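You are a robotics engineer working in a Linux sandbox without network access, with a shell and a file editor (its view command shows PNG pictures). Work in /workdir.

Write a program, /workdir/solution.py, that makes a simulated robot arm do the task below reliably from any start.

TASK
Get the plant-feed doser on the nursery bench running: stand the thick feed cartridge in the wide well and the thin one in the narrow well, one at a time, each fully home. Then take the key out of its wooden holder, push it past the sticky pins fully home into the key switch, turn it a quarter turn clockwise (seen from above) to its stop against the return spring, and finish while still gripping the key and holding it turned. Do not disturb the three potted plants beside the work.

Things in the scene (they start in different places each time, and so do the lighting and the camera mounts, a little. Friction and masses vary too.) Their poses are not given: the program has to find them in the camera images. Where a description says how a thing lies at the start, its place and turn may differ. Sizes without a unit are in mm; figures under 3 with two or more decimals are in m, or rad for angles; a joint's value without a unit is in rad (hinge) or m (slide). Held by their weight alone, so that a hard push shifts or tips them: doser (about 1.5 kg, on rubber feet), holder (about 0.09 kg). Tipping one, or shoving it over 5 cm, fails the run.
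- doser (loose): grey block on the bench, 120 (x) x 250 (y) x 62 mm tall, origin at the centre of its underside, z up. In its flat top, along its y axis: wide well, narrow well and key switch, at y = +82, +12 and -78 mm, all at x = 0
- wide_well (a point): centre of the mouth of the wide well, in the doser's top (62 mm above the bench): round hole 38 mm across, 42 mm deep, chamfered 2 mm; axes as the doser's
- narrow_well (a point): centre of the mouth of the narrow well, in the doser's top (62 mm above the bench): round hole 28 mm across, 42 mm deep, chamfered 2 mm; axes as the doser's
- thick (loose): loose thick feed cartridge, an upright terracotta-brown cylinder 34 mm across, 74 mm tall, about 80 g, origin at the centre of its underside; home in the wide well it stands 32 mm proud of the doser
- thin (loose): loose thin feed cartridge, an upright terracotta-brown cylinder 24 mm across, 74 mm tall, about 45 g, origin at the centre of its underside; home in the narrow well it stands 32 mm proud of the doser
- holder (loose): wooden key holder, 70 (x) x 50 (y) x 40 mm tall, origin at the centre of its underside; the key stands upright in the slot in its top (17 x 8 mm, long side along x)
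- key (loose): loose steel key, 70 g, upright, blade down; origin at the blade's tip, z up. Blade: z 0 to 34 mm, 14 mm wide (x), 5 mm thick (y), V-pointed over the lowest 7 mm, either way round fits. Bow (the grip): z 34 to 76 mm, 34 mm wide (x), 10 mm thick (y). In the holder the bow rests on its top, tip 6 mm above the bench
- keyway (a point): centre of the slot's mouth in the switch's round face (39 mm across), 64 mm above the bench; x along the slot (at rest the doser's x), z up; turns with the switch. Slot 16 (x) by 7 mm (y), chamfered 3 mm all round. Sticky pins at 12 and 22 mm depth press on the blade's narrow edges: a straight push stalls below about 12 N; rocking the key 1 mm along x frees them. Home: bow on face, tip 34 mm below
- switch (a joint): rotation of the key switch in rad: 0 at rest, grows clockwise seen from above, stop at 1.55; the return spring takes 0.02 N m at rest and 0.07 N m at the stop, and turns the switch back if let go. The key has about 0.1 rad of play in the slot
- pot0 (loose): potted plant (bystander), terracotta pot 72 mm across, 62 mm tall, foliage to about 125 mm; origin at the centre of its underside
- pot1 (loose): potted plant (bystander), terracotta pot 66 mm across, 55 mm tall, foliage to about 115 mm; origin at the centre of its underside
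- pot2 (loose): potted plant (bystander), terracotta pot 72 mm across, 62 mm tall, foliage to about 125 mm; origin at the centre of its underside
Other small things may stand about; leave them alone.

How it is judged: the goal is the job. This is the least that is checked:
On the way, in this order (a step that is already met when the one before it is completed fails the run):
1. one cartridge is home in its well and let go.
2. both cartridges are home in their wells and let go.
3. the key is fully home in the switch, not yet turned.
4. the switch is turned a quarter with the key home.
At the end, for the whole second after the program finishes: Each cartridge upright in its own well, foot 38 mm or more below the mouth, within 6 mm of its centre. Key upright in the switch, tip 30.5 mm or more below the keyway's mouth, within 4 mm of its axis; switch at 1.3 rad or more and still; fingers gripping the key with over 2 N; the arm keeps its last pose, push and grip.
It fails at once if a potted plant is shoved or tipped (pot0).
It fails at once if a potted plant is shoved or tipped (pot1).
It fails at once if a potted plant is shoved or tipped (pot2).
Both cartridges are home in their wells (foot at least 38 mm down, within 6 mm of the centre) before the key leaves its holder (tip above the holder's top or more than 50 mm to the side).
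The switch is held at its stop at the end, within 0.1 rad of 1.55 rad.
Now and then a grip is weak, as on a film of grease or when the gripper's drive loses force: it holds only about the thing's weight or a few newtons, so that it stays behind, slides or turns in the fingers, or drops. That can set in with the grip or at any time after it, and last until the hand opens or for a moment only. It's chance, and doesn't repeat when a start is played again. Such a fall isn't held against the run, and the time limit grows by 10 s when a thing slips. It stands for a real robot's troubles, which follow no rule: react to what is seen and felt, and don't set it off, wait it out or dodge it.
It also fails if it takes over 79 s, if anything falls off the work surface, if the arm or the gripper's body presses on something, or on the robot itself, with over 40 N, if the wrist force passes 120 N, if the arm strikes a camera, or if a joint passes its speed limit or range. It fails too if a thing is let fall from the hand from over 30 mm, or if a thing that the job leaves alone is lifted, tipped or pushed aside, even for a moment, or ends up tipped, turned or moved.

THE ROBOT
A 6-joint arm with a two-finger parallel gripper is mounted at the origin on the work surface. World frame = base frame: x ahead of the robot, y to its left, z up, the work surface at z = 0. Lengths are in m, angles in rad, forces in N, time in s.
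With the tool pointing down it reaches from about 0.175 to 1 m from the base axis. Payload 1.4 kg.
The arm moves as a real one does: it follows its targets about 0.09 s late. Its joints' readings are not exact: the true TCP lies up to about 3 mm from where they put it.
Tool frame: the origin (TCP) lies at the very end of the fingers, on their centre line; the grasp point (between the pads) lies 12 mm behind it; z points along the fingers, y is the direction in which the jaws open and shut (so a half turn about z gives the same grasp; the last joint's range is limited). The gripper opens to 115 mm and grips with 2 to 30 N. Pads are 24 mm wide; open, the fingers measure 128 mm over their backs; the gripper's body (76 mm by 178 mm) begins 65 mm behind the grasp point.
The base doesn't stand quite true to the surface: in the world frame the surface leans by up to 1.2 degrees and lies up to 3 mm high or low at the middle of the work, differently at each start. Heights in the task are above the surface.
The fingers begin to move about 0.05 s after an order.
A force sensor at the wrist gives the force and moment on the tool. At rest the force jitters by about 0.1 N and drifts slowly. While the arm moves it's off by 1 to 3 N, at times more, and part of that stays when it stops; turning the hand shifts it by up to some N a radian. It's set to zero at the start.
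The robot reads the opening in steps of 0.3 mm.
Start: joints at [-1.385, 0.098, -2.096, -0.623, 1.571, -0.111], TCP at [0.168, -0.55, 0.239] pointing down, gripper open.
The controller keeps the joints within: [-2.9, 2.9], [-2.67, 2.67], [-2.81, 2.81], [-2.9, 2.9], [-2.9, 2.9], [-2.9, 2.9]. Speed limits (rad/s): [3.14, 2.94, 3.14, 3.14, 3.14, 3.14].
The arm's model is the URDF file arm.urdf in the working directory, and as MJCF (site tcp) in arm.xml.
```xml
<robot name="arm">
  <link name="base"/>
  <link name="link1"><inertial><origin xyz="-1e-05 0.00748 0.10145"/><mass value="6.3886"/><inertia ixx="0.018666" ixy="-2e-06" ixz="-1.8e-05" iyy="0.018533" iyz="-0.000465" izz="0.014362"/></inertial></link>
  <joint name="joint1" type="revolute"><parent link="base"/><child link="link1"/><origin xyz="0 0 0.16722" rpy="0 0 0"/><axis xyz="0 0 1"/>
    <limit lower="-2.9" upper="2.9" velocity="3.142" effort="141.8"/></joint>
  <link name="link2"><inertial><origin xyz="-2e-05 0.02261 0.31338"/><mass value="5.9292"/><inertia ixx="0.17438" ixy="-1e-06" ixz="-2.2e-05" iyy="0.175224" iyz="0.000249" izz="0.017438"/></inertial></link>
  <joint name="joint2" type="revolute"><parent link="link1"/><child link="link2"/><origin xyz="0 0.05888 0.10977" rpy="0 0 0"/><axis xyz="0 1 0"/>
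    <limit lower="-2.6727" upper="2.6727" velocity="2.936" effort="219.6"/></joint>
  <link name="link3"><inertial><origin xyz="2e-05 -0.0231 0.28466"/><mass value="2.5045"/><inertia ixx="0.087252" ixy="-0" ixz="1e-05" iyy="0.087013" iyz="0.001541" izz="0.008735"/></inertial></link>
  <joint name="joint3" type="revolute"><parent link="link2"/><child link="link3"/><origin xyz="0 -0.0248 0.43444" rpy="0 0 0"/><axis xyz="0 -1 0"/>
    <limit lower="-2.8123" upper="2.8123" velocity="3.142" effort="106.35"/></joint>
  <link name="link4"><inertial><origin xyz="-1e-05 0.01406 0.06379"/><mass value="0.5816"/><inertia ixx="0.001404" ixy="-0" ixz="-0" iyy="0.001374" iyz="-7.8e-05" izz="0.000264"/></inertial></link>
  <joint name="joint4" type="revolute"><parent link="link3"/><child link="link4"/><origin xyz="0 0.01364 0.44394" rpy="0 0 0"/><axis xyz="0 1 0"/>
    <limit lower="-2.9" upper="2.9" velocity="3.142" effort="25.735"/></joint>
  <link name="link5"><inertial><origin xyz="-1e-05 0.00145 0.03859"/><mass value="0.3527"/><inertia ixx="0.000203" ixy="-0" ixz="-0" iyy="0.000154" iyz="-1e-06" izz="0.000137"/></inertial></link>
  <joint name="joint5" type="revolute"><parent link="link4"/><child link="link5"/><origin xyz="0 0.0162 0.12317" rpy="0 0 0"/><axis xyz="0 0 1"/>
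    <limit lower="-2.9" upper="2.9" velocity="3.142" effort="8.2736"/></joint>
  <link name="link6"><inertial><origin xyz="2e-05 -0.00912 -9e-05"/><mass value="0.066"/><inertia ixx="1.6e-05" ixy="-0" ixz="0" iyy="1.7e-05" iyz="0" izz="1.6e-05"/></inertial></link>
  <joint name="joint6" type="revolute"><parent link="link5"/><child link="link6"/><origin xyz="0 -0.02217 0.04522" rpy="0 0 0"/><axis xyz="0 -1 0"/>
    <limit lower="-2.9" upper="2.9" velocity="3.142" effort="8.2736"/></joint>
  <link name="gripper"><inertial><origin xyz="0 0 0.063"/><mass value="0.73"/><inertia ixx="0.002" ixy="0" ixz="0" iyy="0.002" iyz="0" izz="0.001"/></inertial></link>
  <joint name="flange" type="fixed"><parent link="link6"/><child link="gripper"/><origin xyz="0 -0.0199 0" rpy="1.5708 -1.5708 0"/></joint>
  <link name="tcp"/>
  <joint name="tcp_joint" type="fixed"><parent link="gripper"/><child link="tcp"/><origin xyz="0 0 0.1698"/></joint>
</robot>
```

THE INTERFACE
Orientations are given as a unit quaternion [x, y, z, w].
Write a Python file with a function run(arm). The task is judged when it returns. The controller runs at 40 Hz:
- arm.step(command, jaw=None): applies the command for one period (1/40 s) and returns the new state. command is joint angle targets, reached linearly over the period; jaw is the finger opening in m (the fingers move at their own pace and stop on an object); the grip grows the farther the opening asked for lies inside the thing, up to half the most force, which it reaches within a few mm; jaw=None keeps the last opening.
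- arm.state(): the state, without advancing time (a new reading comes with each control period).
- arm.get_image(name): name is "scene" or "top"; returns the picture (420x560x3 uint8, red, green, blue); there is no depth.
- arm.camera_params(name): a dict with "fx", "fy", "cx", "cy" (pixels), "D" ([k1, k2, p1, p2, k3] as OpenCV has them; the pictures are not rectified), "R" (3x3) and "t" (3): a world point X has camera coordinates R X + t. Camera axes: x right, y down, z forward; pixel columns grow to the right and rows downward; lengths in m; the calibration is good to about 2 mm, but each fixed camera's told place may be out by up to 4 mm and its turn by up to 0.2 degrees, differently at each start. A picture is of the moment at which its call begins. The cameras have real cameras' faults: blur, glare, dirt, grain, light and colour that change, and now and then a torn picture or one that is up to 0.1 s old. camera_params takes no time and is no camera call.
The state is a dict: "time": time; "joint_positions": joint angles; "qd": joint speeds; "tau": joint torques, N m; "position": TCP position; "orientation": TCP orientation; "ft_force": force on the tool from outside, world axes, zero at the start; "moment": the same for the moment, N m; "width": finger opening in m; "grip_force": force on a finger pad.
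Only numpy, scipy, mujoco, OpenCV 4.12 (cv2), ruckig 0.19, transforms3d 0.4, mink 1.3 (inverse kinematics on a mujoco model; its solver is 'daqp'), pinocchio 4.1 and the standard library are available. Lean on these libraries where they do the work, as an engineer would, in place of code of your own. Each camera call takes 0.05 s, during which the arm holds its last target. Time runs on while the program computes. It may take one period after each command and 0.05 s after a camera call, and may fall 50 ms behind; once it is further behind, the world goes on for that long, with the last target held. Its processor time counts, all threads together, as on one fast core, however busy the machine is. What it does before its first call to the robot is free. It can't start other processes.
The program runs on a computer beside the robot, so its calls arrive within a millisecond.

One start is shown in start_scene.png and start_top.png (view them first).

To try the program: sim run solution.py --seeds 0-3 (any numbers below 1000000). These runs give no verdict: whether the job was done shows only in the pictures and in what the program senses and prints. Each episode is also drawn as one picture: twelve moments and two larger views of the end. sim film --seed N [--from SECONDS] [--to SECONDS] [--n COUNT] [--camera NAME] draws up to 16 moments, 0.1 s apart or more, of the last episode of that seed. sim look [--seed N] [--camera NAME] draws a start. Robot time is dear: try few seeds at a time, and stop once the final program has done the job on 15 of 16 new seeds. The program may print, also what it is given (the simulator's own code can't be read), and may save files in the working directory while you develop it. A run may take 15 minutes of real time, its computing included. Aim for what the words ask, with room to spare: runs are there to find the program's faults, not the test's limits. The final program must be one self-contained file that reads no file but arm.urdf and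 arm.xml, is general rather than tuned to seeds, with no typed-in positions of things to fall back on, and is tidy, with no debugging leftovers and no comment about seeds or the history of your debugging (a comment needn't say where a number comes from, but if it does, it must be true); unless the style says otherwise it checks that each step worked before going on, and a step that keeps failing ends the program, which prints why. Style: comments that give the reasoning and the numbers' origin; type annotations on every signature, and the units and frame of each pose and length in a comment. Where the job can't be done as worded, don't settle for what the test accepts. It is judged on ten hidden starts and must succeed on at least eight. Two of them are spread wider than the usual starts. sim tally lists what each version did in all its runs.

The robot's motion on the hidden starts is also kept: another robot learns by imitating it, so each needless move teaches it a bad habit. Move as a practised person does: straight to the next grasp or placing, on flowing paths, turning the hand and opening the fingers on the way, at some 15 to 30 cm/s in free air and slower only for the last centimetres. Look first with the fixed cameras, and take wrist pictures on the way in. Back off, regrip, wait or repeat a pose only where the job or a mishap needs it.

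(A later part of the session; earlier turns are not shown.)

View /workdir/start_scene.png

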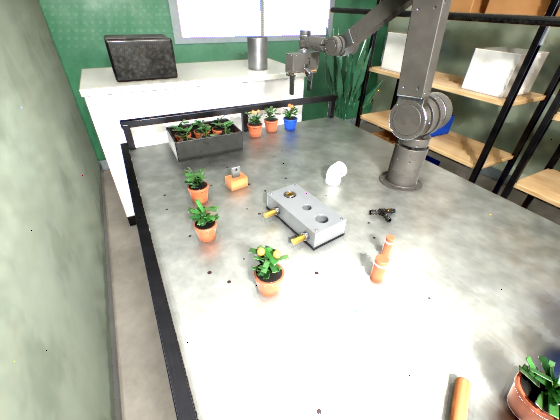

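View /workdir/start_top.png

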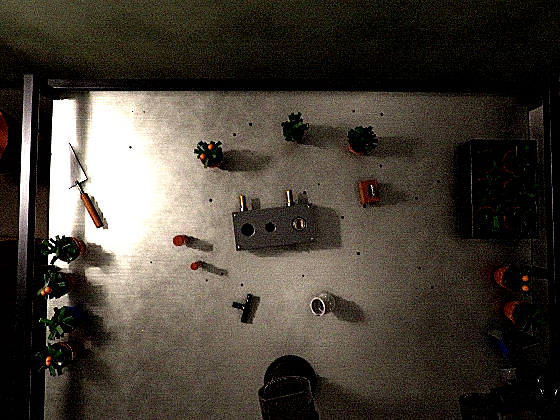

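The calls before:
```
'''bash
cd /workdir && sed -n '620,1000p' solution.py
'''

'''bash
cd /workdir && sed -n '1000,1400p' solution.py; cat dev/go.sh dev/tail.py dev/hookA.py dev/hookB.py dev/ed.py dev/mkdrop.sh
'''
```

```text
class Load:
    """What the fingers hold."""

    width: float  # m, between the pads
    foot: Array  # m, hand frame: the point on which it will be set down
    lean: float = 0.0  # rad, the hand's lean for setting it down


class Hand:
    """Moves the gripper in the bench frame and reports what it feels."""

    def __init__(self, arm: Any, model: mujoco.MjModel, tilt: Array, origin: Array) -> None:
        """`tilt` and `origin` (m) are the bench frame's pose in the base frame."""
        self.arm, self.tilt, self.origin = arm, tilt, origin
        self.joints = mink.Configuration(model, np.array(arm.state()["joint_positions"]))
        self.task = mink.FrameTask("tcp", "site", position_cost=1.0, orientation_cost=0.3)
        self.limits = [mink.ConfigurationLimit(model), mink.VelocityLimit(
            model, {model.joint(i).name: 1.2 for i in range(model.njnt)})]  # rad/s, per IK pass
        self.wrenches: deque[Array] = deque(maxlen=6)  # force (N) and moment (N m), bench axes
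        self.load: Load | None = None
        self.target = np.zeros(5)
        self.read(arm.state())
        self.target, self.jaw = self.pose.copy(), self.width
        self.closed_at = self.target  # the hand pose at which the fingers last closed

    def pose_in(self, state: dict[str, Any]) -> Array:
        """The hand pose in one of the robot's states."""
        frame = self.tilt.T @ Rotation.from_quat(state["orientation"]).as_matrix() @ np.diag([1, -1, -1])
        yaw, lean, _ = Rotation.from_matrix(frame).as_euler("ZYX")
        position = self.tilt.T @ (state["position"] - self.origin)
        return np.r_[position, nearest_turn(yaw, self.target[3], 2 * np.pi), lean]

    def read(self, state: dict[str, Any]) -> None:
        """Take in the robot's state: hand pose, finger opening (m), pad force (N) and wrench."""
        self.pose, self.width, self.pad_force = self.pose_in(state), state["width"], state["grip_force"]
        self.wrenches.append(np.r_[self.tilt.T @ state["ft_force"], self.tilt.T @ state["moment"]])

    def wrench(self, periods: int) -> Array:
        """The wrist's force (N) and moment (N m), bench axes, averaged over the last periods."""
        return np.mean(list(self.wrenches)[-periods:], 0)

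    def step(self, target: Array) -> None:
        """Command a hand pose for one control period."""
        self.target = np.array(target)
        tool = self.tilt @ Rotation.from_euler("ZY", target[3:]).as_matrix() @ np.diag([1, -1, -1])
        self.task.set_target(mink.SE3.from_rotation_and_translation(
            mink.SO3.from_matrix(tool), self.tilt @ target[:3] + self.origin))
        for _ in range(2):
            self.joints.integrate_inplace(
                mink.solve_ik(self.joints, [self.task], DT, "daqp", damping=1e-8, limits=self.limits), DT)
        self.read(self.arm.step(self.joints.q, self.jaw))

    def hold(self, duration: float) -> None:
        """Keep the last target for `duration` (s)."""
        for _ in range(round(duration / DT)):
            self.step(self.target)

    def lost_load(self) -> bool:
        """Whether the fingers have closed through the place of what they held."""
        if self.load is not None and self.width < self.load.width - 0.003:
            self.load = None
            return True
        return False

    def just_lifted(self) -> bool:
        """Whether the hand is still close above the place where it last closed."""
        away = self.pose - self.closed_at
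        return np.hypot(*away[:2]) < 0.02 and -0.002 < away[2] < 0.08

    def follow(self, poses: Array) -> None:
        """Run through hand poses, one per period, stopping if the grip fails or the hand bumps."""
        tare = self.wrench(3)
        for i, pose in enumerate(poses):
            self.step(pose)
            # A weak grip is best mended while the load can still be set straight back.
            weak = self.load and self.pad_force < FIRM_GRIP and 0 < pose[2] - self.closed_at[2] < 0.03
            if self.lost_load() or (weak and self.just_lifted()):
                for k in i + np.cumsum(np.linspace(1, 0, 8)):  # brake along the path
                    self.step(np.array([np.interp(k, range(len(poses)), column) for column in poses.T]))
                self.lost_load()
                raise Mishap("the grip is weak" if self.load else "it slipped out of the fingers")
            if i * DT < 0.3:  # the hand may still be easing off an earlier contact
                tare = self.wrench(3)
            elif np.linalg.norm((self.wrench(2) - tare)[:3]) > BUMP:
                self.step(np.r_[self.pose[:3], self.target[3:]] + 0.002 * UP)
                self.hold(0.25)
                # A load that has slid down the fingers just touches down early; feeling goes on from here.
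                if self.load and np.hypot(*(poses[-1] - self.pose)[:2]) < 0.004:
                    return
                raise Mishap("the hand bumped into something")

    def boxes(self) -> list[Array]:
        """Boxes (m, hand frame) round the hand and its load."""
        boxes = hand_boxes(max(self.jaw, self.load.width if self.load else 0.0))
        if self.load:
            ends = np.array([self.load.foot, [0.0, 0.0, 0.0]])
            boxes.append(np.array([ends.min(0) - [0.017, 0.017, 0], ends.max(0) + 0.017]))
        return boxes

    def travel(self, goal: Array, rise: float, sink: float, obstacles: Array) -> None:
        """Go to the hand pose `goal` on an arch (see `arch`), slowing for the last centimetres."""
        # With the hand leaning, the wrist joints must turn faster than the hand does.
        speed = CRUISE if max(goal[4], self.target[4]) < 0.5 else 0.7 * CRUISE
        self.follow(pace(arch(self.target, goal, rise, sink, self.boxes(), obstacles), speed, 0.06))

    def shift(self, goal: Array, speed: float) -> None:
        """Go straight to the nearby hand pose `goal` at up to `speed` (m/s)."""
        self.follow(pace(np.linspace(self.target, goal, 20), speed, speed))

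    def step_aside(self, move: Array) -> None:
        """Take the weight off what the load stands on, and move by (x, y) (m) to try again."""
        self.step(np.r_[self.target[:2], self.pose[2] + 0.001, self.target[3:]])
        self.shift(self.target + np.r_[move, 0.001, 0, 0], 0.04)
        self.hold(0.15)

    def close(self) -> float:
        """Close the fingers until they press or meet; returns their opening (m)."""
        self.jaw, self.closed_at = 0.0, self.target
        for _ in range(round(1.0 / DT)):
            before = self.width
            self.step(self.target)
            if self.width < 0.003 or (self.pad_force > 2.0 and before - self.width < 0.0005):
                break
        return self.width

    def release(self, opening: float) -> None:
        """Open the fingers to `opening` (m), and return once they are off what they held."""
        clear = min(self.width + 0.005, opening - 0.001)
        self.load, self.jaw = None, opening
        for _ in range(round(0.5 / DT)):
            self.step(self.target)
            if self.width > clear:
                break

    def press(self, floor: float, speed: Callable[[float], float], push: Callable[[float], float],
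              patience: float, rock: Callable[[float], Array] = lambda z: np.zeros(3)) -> Array:
        """Feel the way down, giving way sideways; returns the wrench (N, N m) met at the end.

        `speed` (m/s), `push` (N) and `rock`, the swing (m, bench frame) to use when held up, are
        functions of the TCP's height (m). It ends on a firm stop, after being resisted for
        `patience` (s), or with the TCP at `floor` (m).
        """
        tare, goal = self.wrench(4), self.target.copy()
        heights: deque[float] = deque(maxlen=5)
        resisted, phase, swing = 0.0, 0, np.zeros(3)  # s, periods, m
        for _ in range(round(8.0 / DT)):
            force, z = (self.wrench(1) - tare)[:3], self.pose[2]
            heights.append(z)
            stalled = len(heights) == 5 and heights[0] - z < 0.0004
            if (stalled and (self.wrench(3) - tare)[2] > 0.8 * push(z)) or resisted > patience or z < floor:
                break
            rate = speed(goal[2])
            if force[2] > TOUCH:
                if not resisted:  # the target has run on ahead of the lagging arm
                    goal[2] = max(goal[2], z - 0.0007 - push(z) / STIFFNESS)
                resisted += DT
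                rate = np.clip(GIVE_DOWNWARD * (1.15 * push(z) - force[2]), -rate, rate)
            else:
                resisted = 0.0
            goal[2] = max(goal[2] - rate * DT, floor - 0.004)
            goal[:2] += GIVE_SIDEWAYS * DT * (force[:2] - np.clip(force[:2], -0.7, 0.7))
            # Rocking is at 2 Hz: a half swing takes 10 periods, and is always finished.
            if phase % 10 == 0:
                swing = rock(z) * (force[2] > 2 * TOUCH)
            phase += bool(swing.any())
            self.step(goal + np.r_[swing * np.sin(np.pi * phase / 10), 0, 0])
            if self.lost_load():
                raise Mishap("it slipped out of the fingers")
        return self.wrench(3) - tare


# ---------------------------------------------------------------------------- the job

TRIES = 5
# The TCP's height (m) above a held cartridge's foot and a held key's tip. The fingers then
# cover 22 and 28 mm and stay 10 and 14 mm clear of the doser, and the gripper's body stays
# above the foliage.
CARTRIDGE_GRASP = 0.052
KEY_GRASP = BLADE_LENGTH + 0.014
# Finger openings (m) for the approach, 12 mm or more clear on each side. Each is also wide
# enough to let go of the thing before it, so the fingers open only once between two things.
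OPENING = {"thick": 0.058, "thin": 0.048, "key": 0.038}
HOVER = 0.010  # m above a mouth, where feeling takes over; heights are good to about 3 mm
# A fallen thing is taken and stood up with the hand at these leans (rad), a quarter turn
# apart. Leaning further to take it could bring the wrist down on the bench.
TAKE_LEAN, STAND_LEAN = np.radians(-20), np.radians(70)
LYING_GRASP = 0.055  # m from its foot or tip: the middle of the key's bow


class Job:
    """The task, step by step, with what is known of the bench."""

    def __init__(self, arm: Any, model: mujoco.MjModel) -> None:
        """Survey the bench while the arm is still out of the cameras' way."""
        self.arm = arm
        told = {name: arm.camera_params(name) for name in ("top", "scene")}
        cameras = [Camera(name, p, np.array(p["R"]), np.array(p["t"])) for name, p in told.items()]
        for _ in range(TRIES):
            self.top, self.scene = (Picture(arm, camera, 5) for camera in cameras)
            self.plants = find_plants(self.top, self.scene)
            doser_score, doser = find_doser((self.top, self.scene))
            parts_score, parts = find_red_things(self.top, self.scene, ("thick", "thin", "holder"),
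                                                 self.plants, standing_guesses)
            if doser_score > 4 and parts_score > 0.5:  # true finds were seen to score over 6.9 and 0.65
                break
        else:
            raise Failure("the doser, a cartridge or the key holder is not to be seen")
        tilt, origin, things = calibrate((self.top, self.scene), [doser, *parts])
        self.things = {thing.name: thing for thing in things}
        # Feeling for a well's walls showed the fit to put the doser 0.9 mm too near the scene camera.
        away = (things[0].origin - self.scene.camera.eye)[:2]
        self.things["doser"] = things[0].moved(*(0.0009 * away / np.linalg.norm(away)))
        self.things["key"] = replace(self.things["holder"], name="key", z=HOLDER_SIZE[2] - BLADE_LENGTH)
        self.first_seen = dict(self.things)
        self.seen_in = dict.fromkeys(CARTRIDGE_RADIUS, self.scene)  # shows a cartridge where it is now
        self.offset = np.zeros(3)  # m, where the cameras see the TCP less where the joints put it
        self.hand = Hand(arm, model, tilt, origin)

    # ---- what is known

    def on_doser(self, name: str, y: float, z: float) -> Thing:
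        """A thing upright on the doser's centre line at `y`, its origin at height `z` (m)."""
        doser = self.things["doser"]
        return Thing(name, *doser.place([0, y, 0])[:2], doser.yaw, z)

    def home(self, name: str) -> Thing:
        """A cartridge at the bottom of its well, or the key fully in the switch."""
        if name == "key":
            return self.on_doser(name, SWITCH_Y, SWITCH_TOP - BLADE_LENGTH)
        return self.on_doser(name, WELL_Y[name], DOSER_TOP - WELL_DEPTH)

    def obstacles(self, without: str = "") -> Array:
        """Points (m, bench frame) on everything but the thing named."""
        return np.vstack([t.skin() for t in [*self.plants, *self.things.values()] if t.name != without])

    def above(self, thing: Thing, height: float, yaw: float) -> Array:
        """The upright hand pose with the TCP `height` (m) above a thing's origin."""
        return np.r_[thing.origin - self.offset + [0, 0, height], yaw, 0.0]

    def room(self, pose: Array, opening: float, without: str) -> float:
        """The gap (m) between the hand at `pose`, open by `opening` (m), and other things."""
        return gaps(pose[None], hand_boxes(opening), self.obstacles(without)).min()

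    def reach_for(self, pose: Array, opening: float) -> None:
        """Go to a grasp's hand pose, setting the fingers to `opening` (m) on the way."""
        self.hand.jaw = opening
        if np.linalg.norm((pose - self.hand.target)[[0, 1, 3, 4]]) < 0.015:  # already over it
            self.hand.hold(max(opening - self.hand.width, 0.0) / FINGER_SPEED)
            self.hand.shift(pose, 0.15)
        else:
            rise = 0.025 if self.hand.target[2] < 0.15 else 0.0
            self.hand.travel(pose, rise, 0.025, self.obstacles())

    def grip(self, load: Load) -> None:
        """Close the fingers, and check by their opening that they hold what they should."""
        found = self.hand.close()
        if abs(found - load.width) > 0.004:
            self.hand.release(max(found, load.width) + 0.02)
            raise Mishap(f"the fingers closed to {found * 1000:.0f} mm, not {load.width * 1000:.0f} mm")
        self.hand.load = load

    # ---- cartridges

    def foot(self, picture: Picture, cartridge: Thing, sigma: Sequence[float]) -> Array:
        """`locate_foot` for the hand's present pose, the other cartridge and the plants in front."""
        eye = picture.camera.eye
        others = [plant for plant in self.plants
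                  if np.linalg.norm(plant.origin - eye) < np.linalg.norm(cartridge.origin - eye)]
        others += [self.things[name] for name in CARTRIDGE_RADIUS if name != cartridge.name]
        return locate_foot(picture, cartridge, sigma, self.hand.pose, others)

    def track(self, name: str, picture: Picture, sigma: tuple[float, float]) -> None:
        """Update a standing cartridge's place; it may have slid by `sigma` (m) along the hand's x and y.

        Two pictures by one camera show the move well, whatever that camera's own errors.
        """
        cartridge = replace(self.things[name], yaw=self.hand.target[3])
        before = self.foot(self.seen_in[name], cartridge, (0.003, 0.003, 1e-5))
        after = self.foot(picture, cartridge.moved(*(before - cartridge.origin)[:2]), (*sigma, 1e-5))
        self.things[name], self.seen_in[name] = cartridge.moved(*(after - before)[:2]), picture

    def take_cartridge(self, name: str) -> Array:
        """Grip an upright cartridge; returns its axis's offset from the TCP (m, bench frame)."""
        hand, cartridge = self.hand, self.things[name]
        # Jaws along the doser's y measure the arm's error where the keyway has least room. They
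        # turn from that only as far as the neighbours demand.
        poses = [self.above(cartridge, CARTRIDGE_GRASP, nearest_turn(self.things["doser"].yaw, 0, np.pi) + turn)
                 for turn in np.radians(sorted(range(-90, 91, 15), key=abs))]
        pose = max(poses, key=lambda p: min(self.room(p, OPENING[name], name), 0.015))
        self.reach_for(pose, OPENING[name])
        self.grip(Load(2 * CARTRIDGE_RADIUS[name], np.array([0, 0, -CARTRIDGE_GRASP])))
        # Closing has slid the cartridge to the middle of the jaws, and along them not at all.
        picture = Picture(self.arm, self.scene.camera, 3)
        self.track(name, picture, (0.0003, 0.003))
        in_hand = (self.things[name].origin - hand.pose_in(picture.state)[:3]) * [1, 1, 0]
        jaws = rot_z(pose[3])[:, 1]
        self.offset += jaws * (jaws @ (in_hand - self.offset))
        return in_hand

    def seat_cartridge(self, name: str, in_hand: Array) -> bool:
        """Carry the held cartridge into its well and let go; returns whether it was felt home.

        `in_hand` (m, bench frame) is its axis's offset from the TCP.
        """
        hand, home = self.hand, self.home(name)
        mouth = DOSER_TOP + CARTRIDGE_GRASP  # m, the TCP's height with the foot at the mouth
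        hand.travel(np.r_[(home.origin - in_hand)[:2], mouth + HOVER, hand.target[3], 0.0],
                    0.025, 0.010, self.obstacles(name))

        # The errors drift between bench and well, mostly along the pads: look once more. The
        # foot's height is left loose, as the arm is still settling.
        picture = Picture(self.arm, self.scene.camera, 3)
        pose = hand.pose_in(picture.state)
        expected = Thing(name, *(pose[:3] + in_hand)[:2], pose[3], pose[2] - CARTRIDGE_GRASP)
        aim = (pose[:3] + home.origin - self.foot(picture, expected, (0.0016, 0.0007, 0.004)))[:2]
        for xy in np.linspace(hand.target[:2], aim, 5)[1:]:
            hand.step(np.r_[xy, (hand.target - 0.03 * DT * UP)[2:]])

        def speed(z: float) -> float:
            """Slow (m/s) through the mouth and onto the bottom, quicker in between."""
            return np.interp(mouth - z, [0.004, 0.012, 0.028, 0.038], [0.025, 0.07, 0.07, 0.015])

        for _ in range(6):
            met = hand.press(mouth - WELL_DEPTH - 0.006, speed, lambda z: 6.0, patience=0.5)
            depth = mouth - hand.pose[2]
            if depth > 0.012:
                break
            # It stands on the rim. With the contact at r from the sensor the moment is r x F, which
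            # gives r's level part; the well lies the opposite way. The chamfer is too rough to slide on.
            lever = SENSOR_HEIGHT + CARTRIDGE_GRASP
            towards = np.array([met[4] + lever * met[0], lever * met[1] - met[3]])
            print(f"The {name} cartridge caught the rim: shifting it.")
            hand.step_aside(0.0028 * towards / np.linalg.norm(towards))
        else:
            raise Mishap("it would not enter its well")

        # This deep it can't wedge, so what stops it is the bottom, even if it has slid in the fingers.
        felt_home = depth > WELL_DEPTH - 0.011 and met[2] > TOUCH
        if felt_home:  # half of what touch corrected is put down to the doser's place
            self.things["doser"] = self.things["doser"].moved(*np.clip(hand.target[:2] - aim, -0.004, 0.004) / 2)
        hand.release(OPENING["thin" if name == "thick" else "key"])
        self.things[name] = self.home(name)
        return felt_home

    def try_cartridge(self, name: str, look_first: bool) -> bool:
        """One try at getting a cartridge home in its well; returns whether it is there."""
        if look_first:
            self.find_cartridges_again(name)
        if self.things[name].lying:
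            self.stand_cartridge(name)
            self.find_cartridges_again(name)
            if self.things[name].lying:
                return False
        if self.things[name] != self.home(name) and not self.seat_cartridge(name, self.take_cartridge(name)):
            self.find_cartridges_again(name)
        return self.things[name] == self.home(name)

    # ---- the key

    def take_key(self) -> None:
        """Grip the upright key by the faces of its bow."""
        key = self.things["key"]
        yaw = nearest_turn(key.yaw, nearest_turn(self.things["doser"].yaw, 0, np.pi), np.pi)
        self.reach_for(self.above(key, KEY_GRASP, yaw), OPENING["key"])
        self.grip(Load(BOW_SIZE[1], np.array([0, 0, -KEY_GRASP])))

    def enter_keyway(self, mouth: float, depth: float) -> Array:
        """Push the held key down into the slot, feeling for it; returns the wrench (N, N m) met.

        With the tip at the slot's mouth the TCP is at height `mouth` (m). The key is pushed no
        deeper than `depth` (m).
        """
        hand = self.hand
        along, across, _ = rot_z(self.things["doser"].yaw).T
        entered = 0.009  # m, the depth at which the chamfer is surely passed

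        def speed(z: float) -> float:
            """Slow (m/s) through the mouth and onto the face."""
            return np.interp(mouth - z, [0.004, 0.008, 0.026, 0.032], [0.022, 0.035, 0.035, 0.015])

        def push(z: float) -> float:
```

```text
        def push(z: float) -> float:
            """Gentle (N) until the tip is in, then well over the 12 N that the pins can hold."""
            return 6.0 if mouth - z < entered else 20.0

        def rock(z: float) -> Array:
            """Along the slot (m) while among the pins; the arm's give leaves the key about 1 mm."""
            return 0.0015 * along * (entered < mouth - z < BLADE_LENGTH - 0.005)

        free = hand.wrench(4)
        # The V-point finds the slot lengthwise. Across it the chamfer catches 4 mm either way,
        # and on the flat face beyond that nothing tells the side, so both are tried in turn.
        for side_step in (0.0, 0.0035, -0.007, 0.0105, -0.014):
            if side_step:
                print("The key is held up at the mouth: shifting it.")
                hand.step_aside(side_step * across[:2])
                # A key that can't be moved aside is in after all, having slid down the fingers.
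                if (hand.wrench(4) - free)[:3] @ across * np.sign(side_step) < -TOUCH:
                    hand.step_aside(-side_step * across[:2])
                    return np.zeros(6)
            met = hand.press(mouth - depth, speed, push, 3.0, rock)
            if mouth - hand.pose[2] > entered:
                return met
        raise Mishap("it would not enter the keyway")

    def insert_key(self) -> bool:
        """Push the held key down the keyway, carrying it there first if need be; True if home."""
        hand, home = self.hand, self.home("key")
        mouth = SWITCH_TOP + KEY_GRASP  # m, the TCP's height with the tip at the mouth
        in_switch = np.hypot(*(self.things["key"].origin - home.origin)[:2]) < 0.01
        if not in_switch:
            goal = self.above(home, BLADE_LENGTH + KEY_GRASP + HOVER, nearest_turn(home.yaw, 0, np.pi))
            hand.travel(goal, BLADE_LENGTH + 0.006, 0.010, self.obstacles("key"))
        met = self.enter_keyway(mouth, BLADE_LENGTH + 0.009)
        # Nothing but the switch's face stops 15 N. The depth must agree too, unless the key was
        # gripped in the switch, at a depth that was not known.
        if met[2] > 15.0 and (in_switch or mouth - hand.pose[2] > BLADE_LENGTH - 0.005):
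            return True
        print("The key was not felt to go home: gripping again.")
        return False

    def turn_key(self) -> bool:
        """Turn the key clockwise to the switch's stop; if it isn't held there, turn it back."""
        hand = self.hand
        start, goal = hand.target[3], hand.target.copy()
        lever = SENSOR_HEIGHT + KEY_GRASP - BLADE_LENGTH / 2  # m, from the sensor to mid-blade
        rate = 0.0  # rad/s
        for _ in range(round(5.0 / DT)):
            wrench, turned = hand.wrench(2), start - goal[3]
            # The spring takes 0.07 N m at most, so twice that and more is the stop.
            if wrench[5] > 0.16 or turned > SWITCH_STOP + 0.5:
                break
            rate = min(rate + 4.0 * DT, np.interp(turned, [1.2, 1.6], [1.2, 0.4]))
            goal[3] -= rate * DT
            # The key is never quite on the hand's axis, so the hand must give way sideways. The
            # moment tells that force, since the force reading itself shifts as the hand turns.
            goal[:2] += GIVE_SIDEWAYS * DT * np.array([-wrench[4], wrench[3]]) / lever
            goal[2] += 0.3 * GIVE_DOWNWARD * DT * (wrench[2] - 8.0)  # 8 N keep the key home
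            hand.step(goal)
        hand.hold(0.3)
        turned, torque = start - hand.pose[3], hand.wrench(4)[5]
        # The hand turns further than the switch, by the key's play and the give of the pads.
        if SWITCH_STOP - 0.05 < turned < SWITCH_STOP + 0.45 and torque > 0.12 and hand.pad_force > FIRM_GRIP:
            print(f"Done: the key is held at the stop (hand turned {turned:.2f} rad, {torque:.2f} N m).")
            return True
        print(f"The key is not held firmly at the stop ({turned:.2f} rad, {torque:.2f} N m): gripping again.")
        hand.shift(np.r_[hand.target[:3], start, 0.0], 0.2)
        return False

    def leave_key_in_switch(self) -> None:
        """Let go of the key, which stands in the slot somewhere between the first pin and home."""
        hand = self.hand
        axis = hand.pose[:3] + self.offset + Rotation.from_euler("ZY", hand.pose[3:]).apply(hand.load.foot)
        hand.release(hand.load.width + 0.02)
        # Gripped as if it stood 14 mm proud, the fingers get enough of the bow in either case.
        self.things["key"] = replace(self.home("key"), x=axis[0], y=axis[1], z=SWITCH_TOP - BLADE_LENGTH + 0.014)

    def try_key(self, name: str, look_first: bool) -> bool:
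        """One try at getting the key home and turned; returns whether it is held so."""
        if look_first:
            self.find_key_again()
        if self.things[name].lying:
            self.stand_key_in_switch()
        self.take_key()
        if self.insert_key() and self.turn_key():
            return True
        self.leave_key_in_switch()
        return False

    # ---- mending mishaps

    def persist(self, name: str, attempt: Callable[[str, bool], bool]) -> None:
        """Repeat the attempt on the named thing until it works, tidying up after each mishap."""
        troubled = False
        for _ in range(TRIES):
            try:
                look_first = troubled and not self.free_hand(name)
                troubled = False
                if attempt(name, look_first):
                    return
            except Mishap as mishap:
                print(f"Trouble with the {'key' if name == 'key' else name + ' cartridge'}: {mishap}.")
                troubled = True
        raise Failure(f"the {'key' if name == 'key' else name + ' cartridge'} is not in place after {TRIES} tries")

    def free_hand(self, name: str) -> bool:
        """Put back whatever is held; returns whether the thing can be gripped again from here."""
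        hand, thing = self.hand, self.things[name]
        lifted_only = hand.just_lifted() and hand.target[2] > hand.closed_at[2]
        if hand.load and lifted_only:
            hand.shift(np.r_[hand.closed_at[:2], hand.target[2], hand.closed_at[3:]], 0.1)
            hand.press(hand.closed_at[2] + 0.001, lambda z: 0.05, lambda z: 4.0, patience=0.1)
            hand.release(hand.load.width + 0.014)
        elif hand.load:
            thing = self.first_seen[name]
            self.put_down(thing, nearest_turn(thing.yaw + np.pi / 2 * bool(hand.load.lean), hand.target[3], np.pi))
            return name == "key"
        if name == "key" or thing.lying:  # too faint, or too hidden by the hand, for a glance
            return lifted_only
        picture = Picture(self.arm, self.scene.camera, 3)
        score, seen = match_silhouette([(picture.camera, picture.red)], thing)
        if score < 0.65 or np.linalg.norm(seen.origin - thing.origin) > 0.008:
            return False
        self.track(name, picture, (0.003, 0.003))
        return True

    def put_down(self, place: Thing, yaw: float) -> None:
        """Set the held thing down at `place`, with the hand at `yaw` (rad), and let go."""
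        hand, load = self.hand, self.hand.load
        foot = Rotation.from_euler("ZY", [yaw, load.lean]).apply(load.foot)
        down = np.r_[place.origin - self.offset - foot, yaw, load.lean]
        hover = HOVER + (BLADE_LENGTH if place.name == "key" else 0.005)
        hand.travel(down + hover * UP, 0.05, 0.01, self.obstacles(place.name))
        hand.press(down[2] - 0.01, lambda z: 0.02, lambda z: 4.0, patience=0.3)
        hand.release(load.width + 0.024)
        self.things[place.name] = place

    def step_back_and_look(self) -> tuple[Picture, Picture]:
        """Draw the hand in towards the base, out of both cameras' way; returns their pictures."""
        hand = self.hand
        bearing = np.arctan2(hand.target[1], hand.target[0])
        goal = np.r_[0.29 * np.cos(bearing), 0.29 * np.sin(bearing), 0.20, bearing, 0.0]
        hand.travel(goal, 0.03, 0.0, self.obstacles())
        return Picture(self.arm, self.top.camera, 5), Picture(self.arm, self.scene.camera, 5)

    def resting_guesses(self, name: str, spot: Array) -> list[Thing]:
        """The ways in which a dropped thing may rest at (x, y) (m): lying, standing or sunk."""
        doser = self.things["doser"]
        inside = np.abs((np.r_[spot, 0] - doser.origin) @ rot_z(doser.yaw))[:2] < np.array(DOSER_SIZE[:2]) / 2
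        z = DOSER_TOP if inside.all() else 0.0
        if name == "key":
            return [Thing(name, *spot, np.radians(yaw), z, True) for yaw in range(0, 360, 10)]
        lying = [Thing(name, *spot, np.radians(yaw), z, True) for yaw in range(0, 180, 15)]
        return lying + [Thing(name, *spot, 0.0, foot) for foot in {z, max(z - WELL_DEPTH, 0.0)}]

    def find_cartridges_again(self, name: str) -> None:
        """Look afresh for this cartridge and, as it may have been knocked, the one still to come."""
        pictures = self.step_back_and_look()
        names = ["thick", "thin"] if name == "thick" else ["thin"]
        known = [*self.plants, *(self.things[other] for other in ("holder", "thick") if other not in names)]
        score, found = find_red_things(*pictures, names, known, self.resting_guesses)
        if score < 0.5:
            raise Failure("a cartridge is lost from sight")
        for thing in found:
            home, self.seen_in[thing.name] = self.home(thing.name), pictures[1]
            if np.linalg.norm(thing.origin - home.origin) < 0.01:
                self.things[thing.name] = home
            else:
                thing = refine(pictures, thing)
                self.things[thing.name] = top_end_first(pictures, thing) if thing.lying else thing

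    def find_key_again(self) -> None:
        """Look afresh for the key. Steel is as grey as the bench, so look for what has changed."""
        lost_at = self.hand.pose[:2]
        pictures = self.step_back_and_look()
        cues = [(now.camera, now.change_since(then)) for now, then in zip(pictures, (self.top, self.scene))]
        plan = blur(self.top.camera.plan(cues[0][1], 0.02), 0.010) * (np.linalg.norm(GRID - lost_at, axis=2) < 0.25)
        others = [self.things[name].origin[:2] for name in ("thick", "thin", "holder")]
        spots = [spot for spot in peaks(plan, 8, 0.05) if np.linalg.norm(others - spot, axis=1).min() > 0.03]
        in_switch = replace(self.home("key"), z=SWITCH_TOP - BLADE_LENGTH + 0.014)
        score, key = best_match(cues, [in_switch] + [g for spot in spots for g in self.resting_guesses("key", spot)])
        print("DBG", score, key)
        if score < 0.4:  # nothing new lies about, so it is back in its holder
            key = self.first_seen["key"]
        self.things["key"] = key if key.lying or score < 0.4 else in_switch

    def leaning_grasp(self, thing: Thing) -> Array:
        """The hand pose, at TAKE_LEAN, that grips a lying thing across, near its top end."""
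        length, axis = (KEY_LENGTH, BOW_SIZE[1] / 2) if thing.name == "key" else (
            CARTRIDGE_LENGTH, CARTRIDGE_RADIUS[thing.name])
        tcp = thing.place([LYING_GRASP - length / 2, 0, max(axis - 0.006, 0.002)]) - self.offset
        # The hand's x points to the foot, which later keeps its bracket on top. Where the last
        # joint can't reach that (it stands at 0 for the yaw `neutral`), the jaws turn the thing.
        neutral = np.arctan2(tcp[1], tcp[0]) - 0.064 / np.hypot(*tcp[:2])  # the wrist is 64 mm aside
        yaw = np.clip(nearest_turn(thing.yaw + np.pi, neutral, 2 * np.pi), neutral - 2.8, neutral + 2.8)
        return np.r_[tcp, yaw, TAKE_LEAN]

    def take_lying(self, thing: Thing, pose: Array, width: float) -> None:
        """Grip a lying thing, `width` (m) between the pads, at the hand pose `pose`.

        Taken with the hand leaning it will be set down upright, otherwise as it lies.
        """
        hand = self.hand
        if self.room(pose, width + 0.014, thing.name) < 0.001:
            raise Failure(f"there is no room for the hand round what has fallen ({thing.name})")
        opening = width + (0.028 if self.room(pose, width + 0.028, thing.name) > 0.003 else 0.014)
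        self.reach_for(pose + HOVER * UP, opening)
        if hand.press(pose[2], lambda z: 0.01, lambda z: 3.0, patience=0.2)[2] > TOUCH:
            hand.step(np.r_[hand.target[:2], hand.pose[2] + 0.0005, hand.target[3:]])  # just off the ground
        hand.hold(0.15)
        ground = thing.z - hand.pose[2]  # m, from the TCP
        if pose[4]:
            axis = BOW_SIZE[1] / 2 if thing.name == "key" else CARTRIDGE_RADIUS[thing.name]
            foot = Rotation.from_euler("Y", -pose[4]).apply([LYING_GRASP, 0, ground + axis])
            self.grip(Load(width, foot, STAND_LEAN))
        else:
            self.grip(Load(width, np.array([0, 0, ground])))

    def stand_cartridge(self, name: str) -> None:
        """Stand a lying cartridge up at or beyond its first place; if hemmed in, lay it there."""
        cartridge, first, width = self.things[name], self.first_seen[name], 2 * CARTRIDGE_RADIUS[name]
        outward = (first.origin - self.things["doser"].origin)[:2]
        places = [first.moved(*(d * outward / np.linalg.norm(outward))) for d in (0.0, 0.04, 0.08, 0.12)]
        # Leaning sideways, as seen from the base, keeps the wrist well above the bench.
        options = [(p, np.arctan2(p.y, p.x) + side * np.pi / 2) for p in places for side in (1, -1)]
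        place, yaw = max(options, key=lambda option: min(0.03, self.room(
            np.r_[option[0].origin + [0, 0, LYING_GRASP], option[1], STAND_LEAN], OPENING[name], name)))
        pose = self.leaning_grasp(cartridge)
        if self.room(pose, width + 0.014, name) < 0.002:
            # The upright hand can take it across, anywhere along its length, or end to end.
            grasps = [(self.above(cartridge.moved(*(rot_z(cartridge.yaw)[:2, 0] * along)), width / 2 - 0.006,
                                  nearest_turn(cartridge.yaw + turn, 0, np.pi)), span)
                      for along, turn, span in ((0, 0, width), (0.025, 0, width), (-0.025, 0, width),
                                                (0, np.pi / 2, CARTRIDGE_LENGTH))]
            pose, width = max(grasps, key=lambda g: min(0.01, self.room(g[0], g[1] + 0.014, name)))
            place = max(places, key=lambda p: min(0.05, self.room(self.above(p, 0.01, yaw), 0.1, name)))
            yaw = nearest_turn(yaw + (np.pi / 2 if width == CARTRIDGE_LENGTH else 0), pose[3], np.pi)
        self.take_lying(cartridge, pose, width)
        self.put_down(place, yaw)

    def stand_key_in_switch(self) -> None:
        """Pick up the lying key by its bow's edges and start it in the keyway, to be gripped anew."""
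        hand, key, home = self.hand, self.things["key"], self.home("key")
        self.take_lying(key, self.leaning_grasp(key), BOW_SIZE[0])
        yaw = nearest_turn(home.yaw - np.pi / 2, 0, 2 * np.pi)  # leaning away from the cartridges
        tip = Rotation.from_euler("ZY", [yaw, STAND_LEAN]).apply(hand.load.foot)
        mouth = np.r_[home.origin + [0, 0, BLADE_LENGTH] - self.offset - tip, yaw, STAND_LEAN]
        hand.travel(mouth + 1.5 * HOVER * UP, 0.05, 0.01, self.obstacles("key"))
        self.enter_keyway(mouth[2], 0.020)
        self.leave_key_in_switch()


def run(arm: Any) -> None:
    """Do the job, or print why it cannot be done."""
    cv2.setNumThreads(1)
    model = mujoco.MjModel.from_xml_path("arm.xml")
    try:
        job = Job(arm, model)
        job.persist("thick", job.try_cartridge)
        job.persist("thin", job.try_cartridge)
        job.persist("key", job.try_key)
    except Failure as reason:
        print(f"Stopped: {reason}.")
#!/bin/bash
# usage: go.sh [hookfile.py] seeds...
cd /workdir; H=/dev/null; [[ $1 == *.py ]] && { H=$1; shift; }
cat solution.py dev/tail.py $H > dev/logged.py
for s in "$@"; do sim run dev/logged.py --seeds $s | grep -v -e printed: -e '^1 run' | sed 's/(forces smoothed.*limit)//'; mv data/log.npy data/log$s.npy; mv data/pics.pkl data/p$s.pkl; done

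# ---- dev logging
import pickle as _pk
_LOG=[]; _PICS=[]; _step=Hand.step; _run=run; _print=print; _ARM=[]
def print(*a): _print('[%.2f]'%_ARM[0].state()['time'],*a)
def _s(self,t):
    _step(self,t); _LOG.append(np.r_[self.arm.state()['time'],self.target,self.pose,self.wrench(1),self.width,self.pad_force,self.jaw])
    HOOK(self)
def HOOK(h): pass
Hand.step=_s
_press=Hand.press
def _p(self,*a,**k):
    t0=self.target.copy(); n=len(_LOG); r=_press(self,*a,**k); L=np.array(_LOG[n:])
    print('press z %.1f dxy'%(self.pose[2]*1e3),np.round((self.target-t0)[:2]*1e3,1),'F',np.round(r[:3],1),'maxlat %.1f maxFz %.1f'%(np.hypot(*(L[:,11:13]-L[0,11:13]).T).max(),L[:,13].max()) if len(L) else ''); return r
Hand.press=_p
class _A:
    def __init__(s,a): s.a=a
    def __getattr__(s,k): return getattr(s.a,k)
    def get_image(s,n):
        st=s.a.state(); im=s.a.get_image(n); _PICS.append((n,st,im)); return im
def run(arm):
    _ARM.append(arm)
    try: _run(_A(arm))
    finally:
        np.save('/workdir/data/log.npy',np.array(_LOG)); _pk.dump({'pics':_PICS,'cam':{n:arm.camera_params(n) for n in ('top','scene')}},open('/workdir/data/pics.pkl','wb'))
_pers=Job.persist
def _pp(self,name,att):
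    d={'thick':(.003,.005),'thin':(-.007,-.003),'key':(.003,-.007)}[name]
    self.things['doser']=self.things['doser'].moved(*d); return _pers(self,name,att)
Job.persist=_pp
# weak drive (about 3 N) from the grip on thick, and on the key once it nears the pins; each until the hand opens
_D={'thick':0,'key':0}
_st=None
def _weak(s,q,jaw=None):
    h=_H[0] if _H else None
    if h and h.load:
        k={34:'thick',10:'key'}.get(round(h.load.width*1e3))
        if k and _D[k]==0 and (k=='thick' and h.pose[2]>0.056 or k=='key' and h.pose[2]<0.105 and np.hypot(*(h.pose-h.closed_at)[:2])>.05): _D[k]=1; _D['w']=h.width; print('INJECT weak',k)
        if k and _D[k]==1: jaw=_D['w']-0.0004
    elif h:
        for k in ('thick','key'):
            if _D[k]==1: _D[k]=2
    return s.a.step(q,jaw)
_A.step=_weak; _H=[]
def HOOK(h): _H[:]=[h]
s=open('/workdir/solution.py').read()
def rep(a,b,n=1):
    global s
    assert s.count(a)>=1,a
    if n==1: assert s.count(a)==1,a
    s=s.replace(a,b)
def between(a,b,new):
    global s
    assert s.count(a)==1,a
    i=s.index(a); j=s.index(b,i); s=s[:i]+new+s[j:]
def save(): open('/workdir/solution.py','w').write(s)
#!/bin/bash
# mkdrop.sh width_mm delay_s
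cat > /workdir/dev/hook.py <<EE
_D={'t':None,'n':0}
def HOOK(h):
    t=h.arm.state()['time']
    if _D['t'] is None and h.load and abs(h.load.width-$1e-3)<1e-3: _D['t']=t
    if _D['t'] and t>_D['t']+$2 and _D['n']<8:
        _D['n']+=1; h.jaw=$1e-3+0.003 if _D['n']<8 else 0.0
        if _D['n']==1: print('INJECTED DROP at',np.round(h.pose,3))
_f1=find_red_things
def find_red_things(*a):
    r=_f1(*a); print('found',round(float(r[0]),2),[(t.name,round(float(t.x),3),round(float(t.y),3),round(float(t.yaw),2),round(t.z,3),t.lying) for t in r[1]]); return r
EE
```

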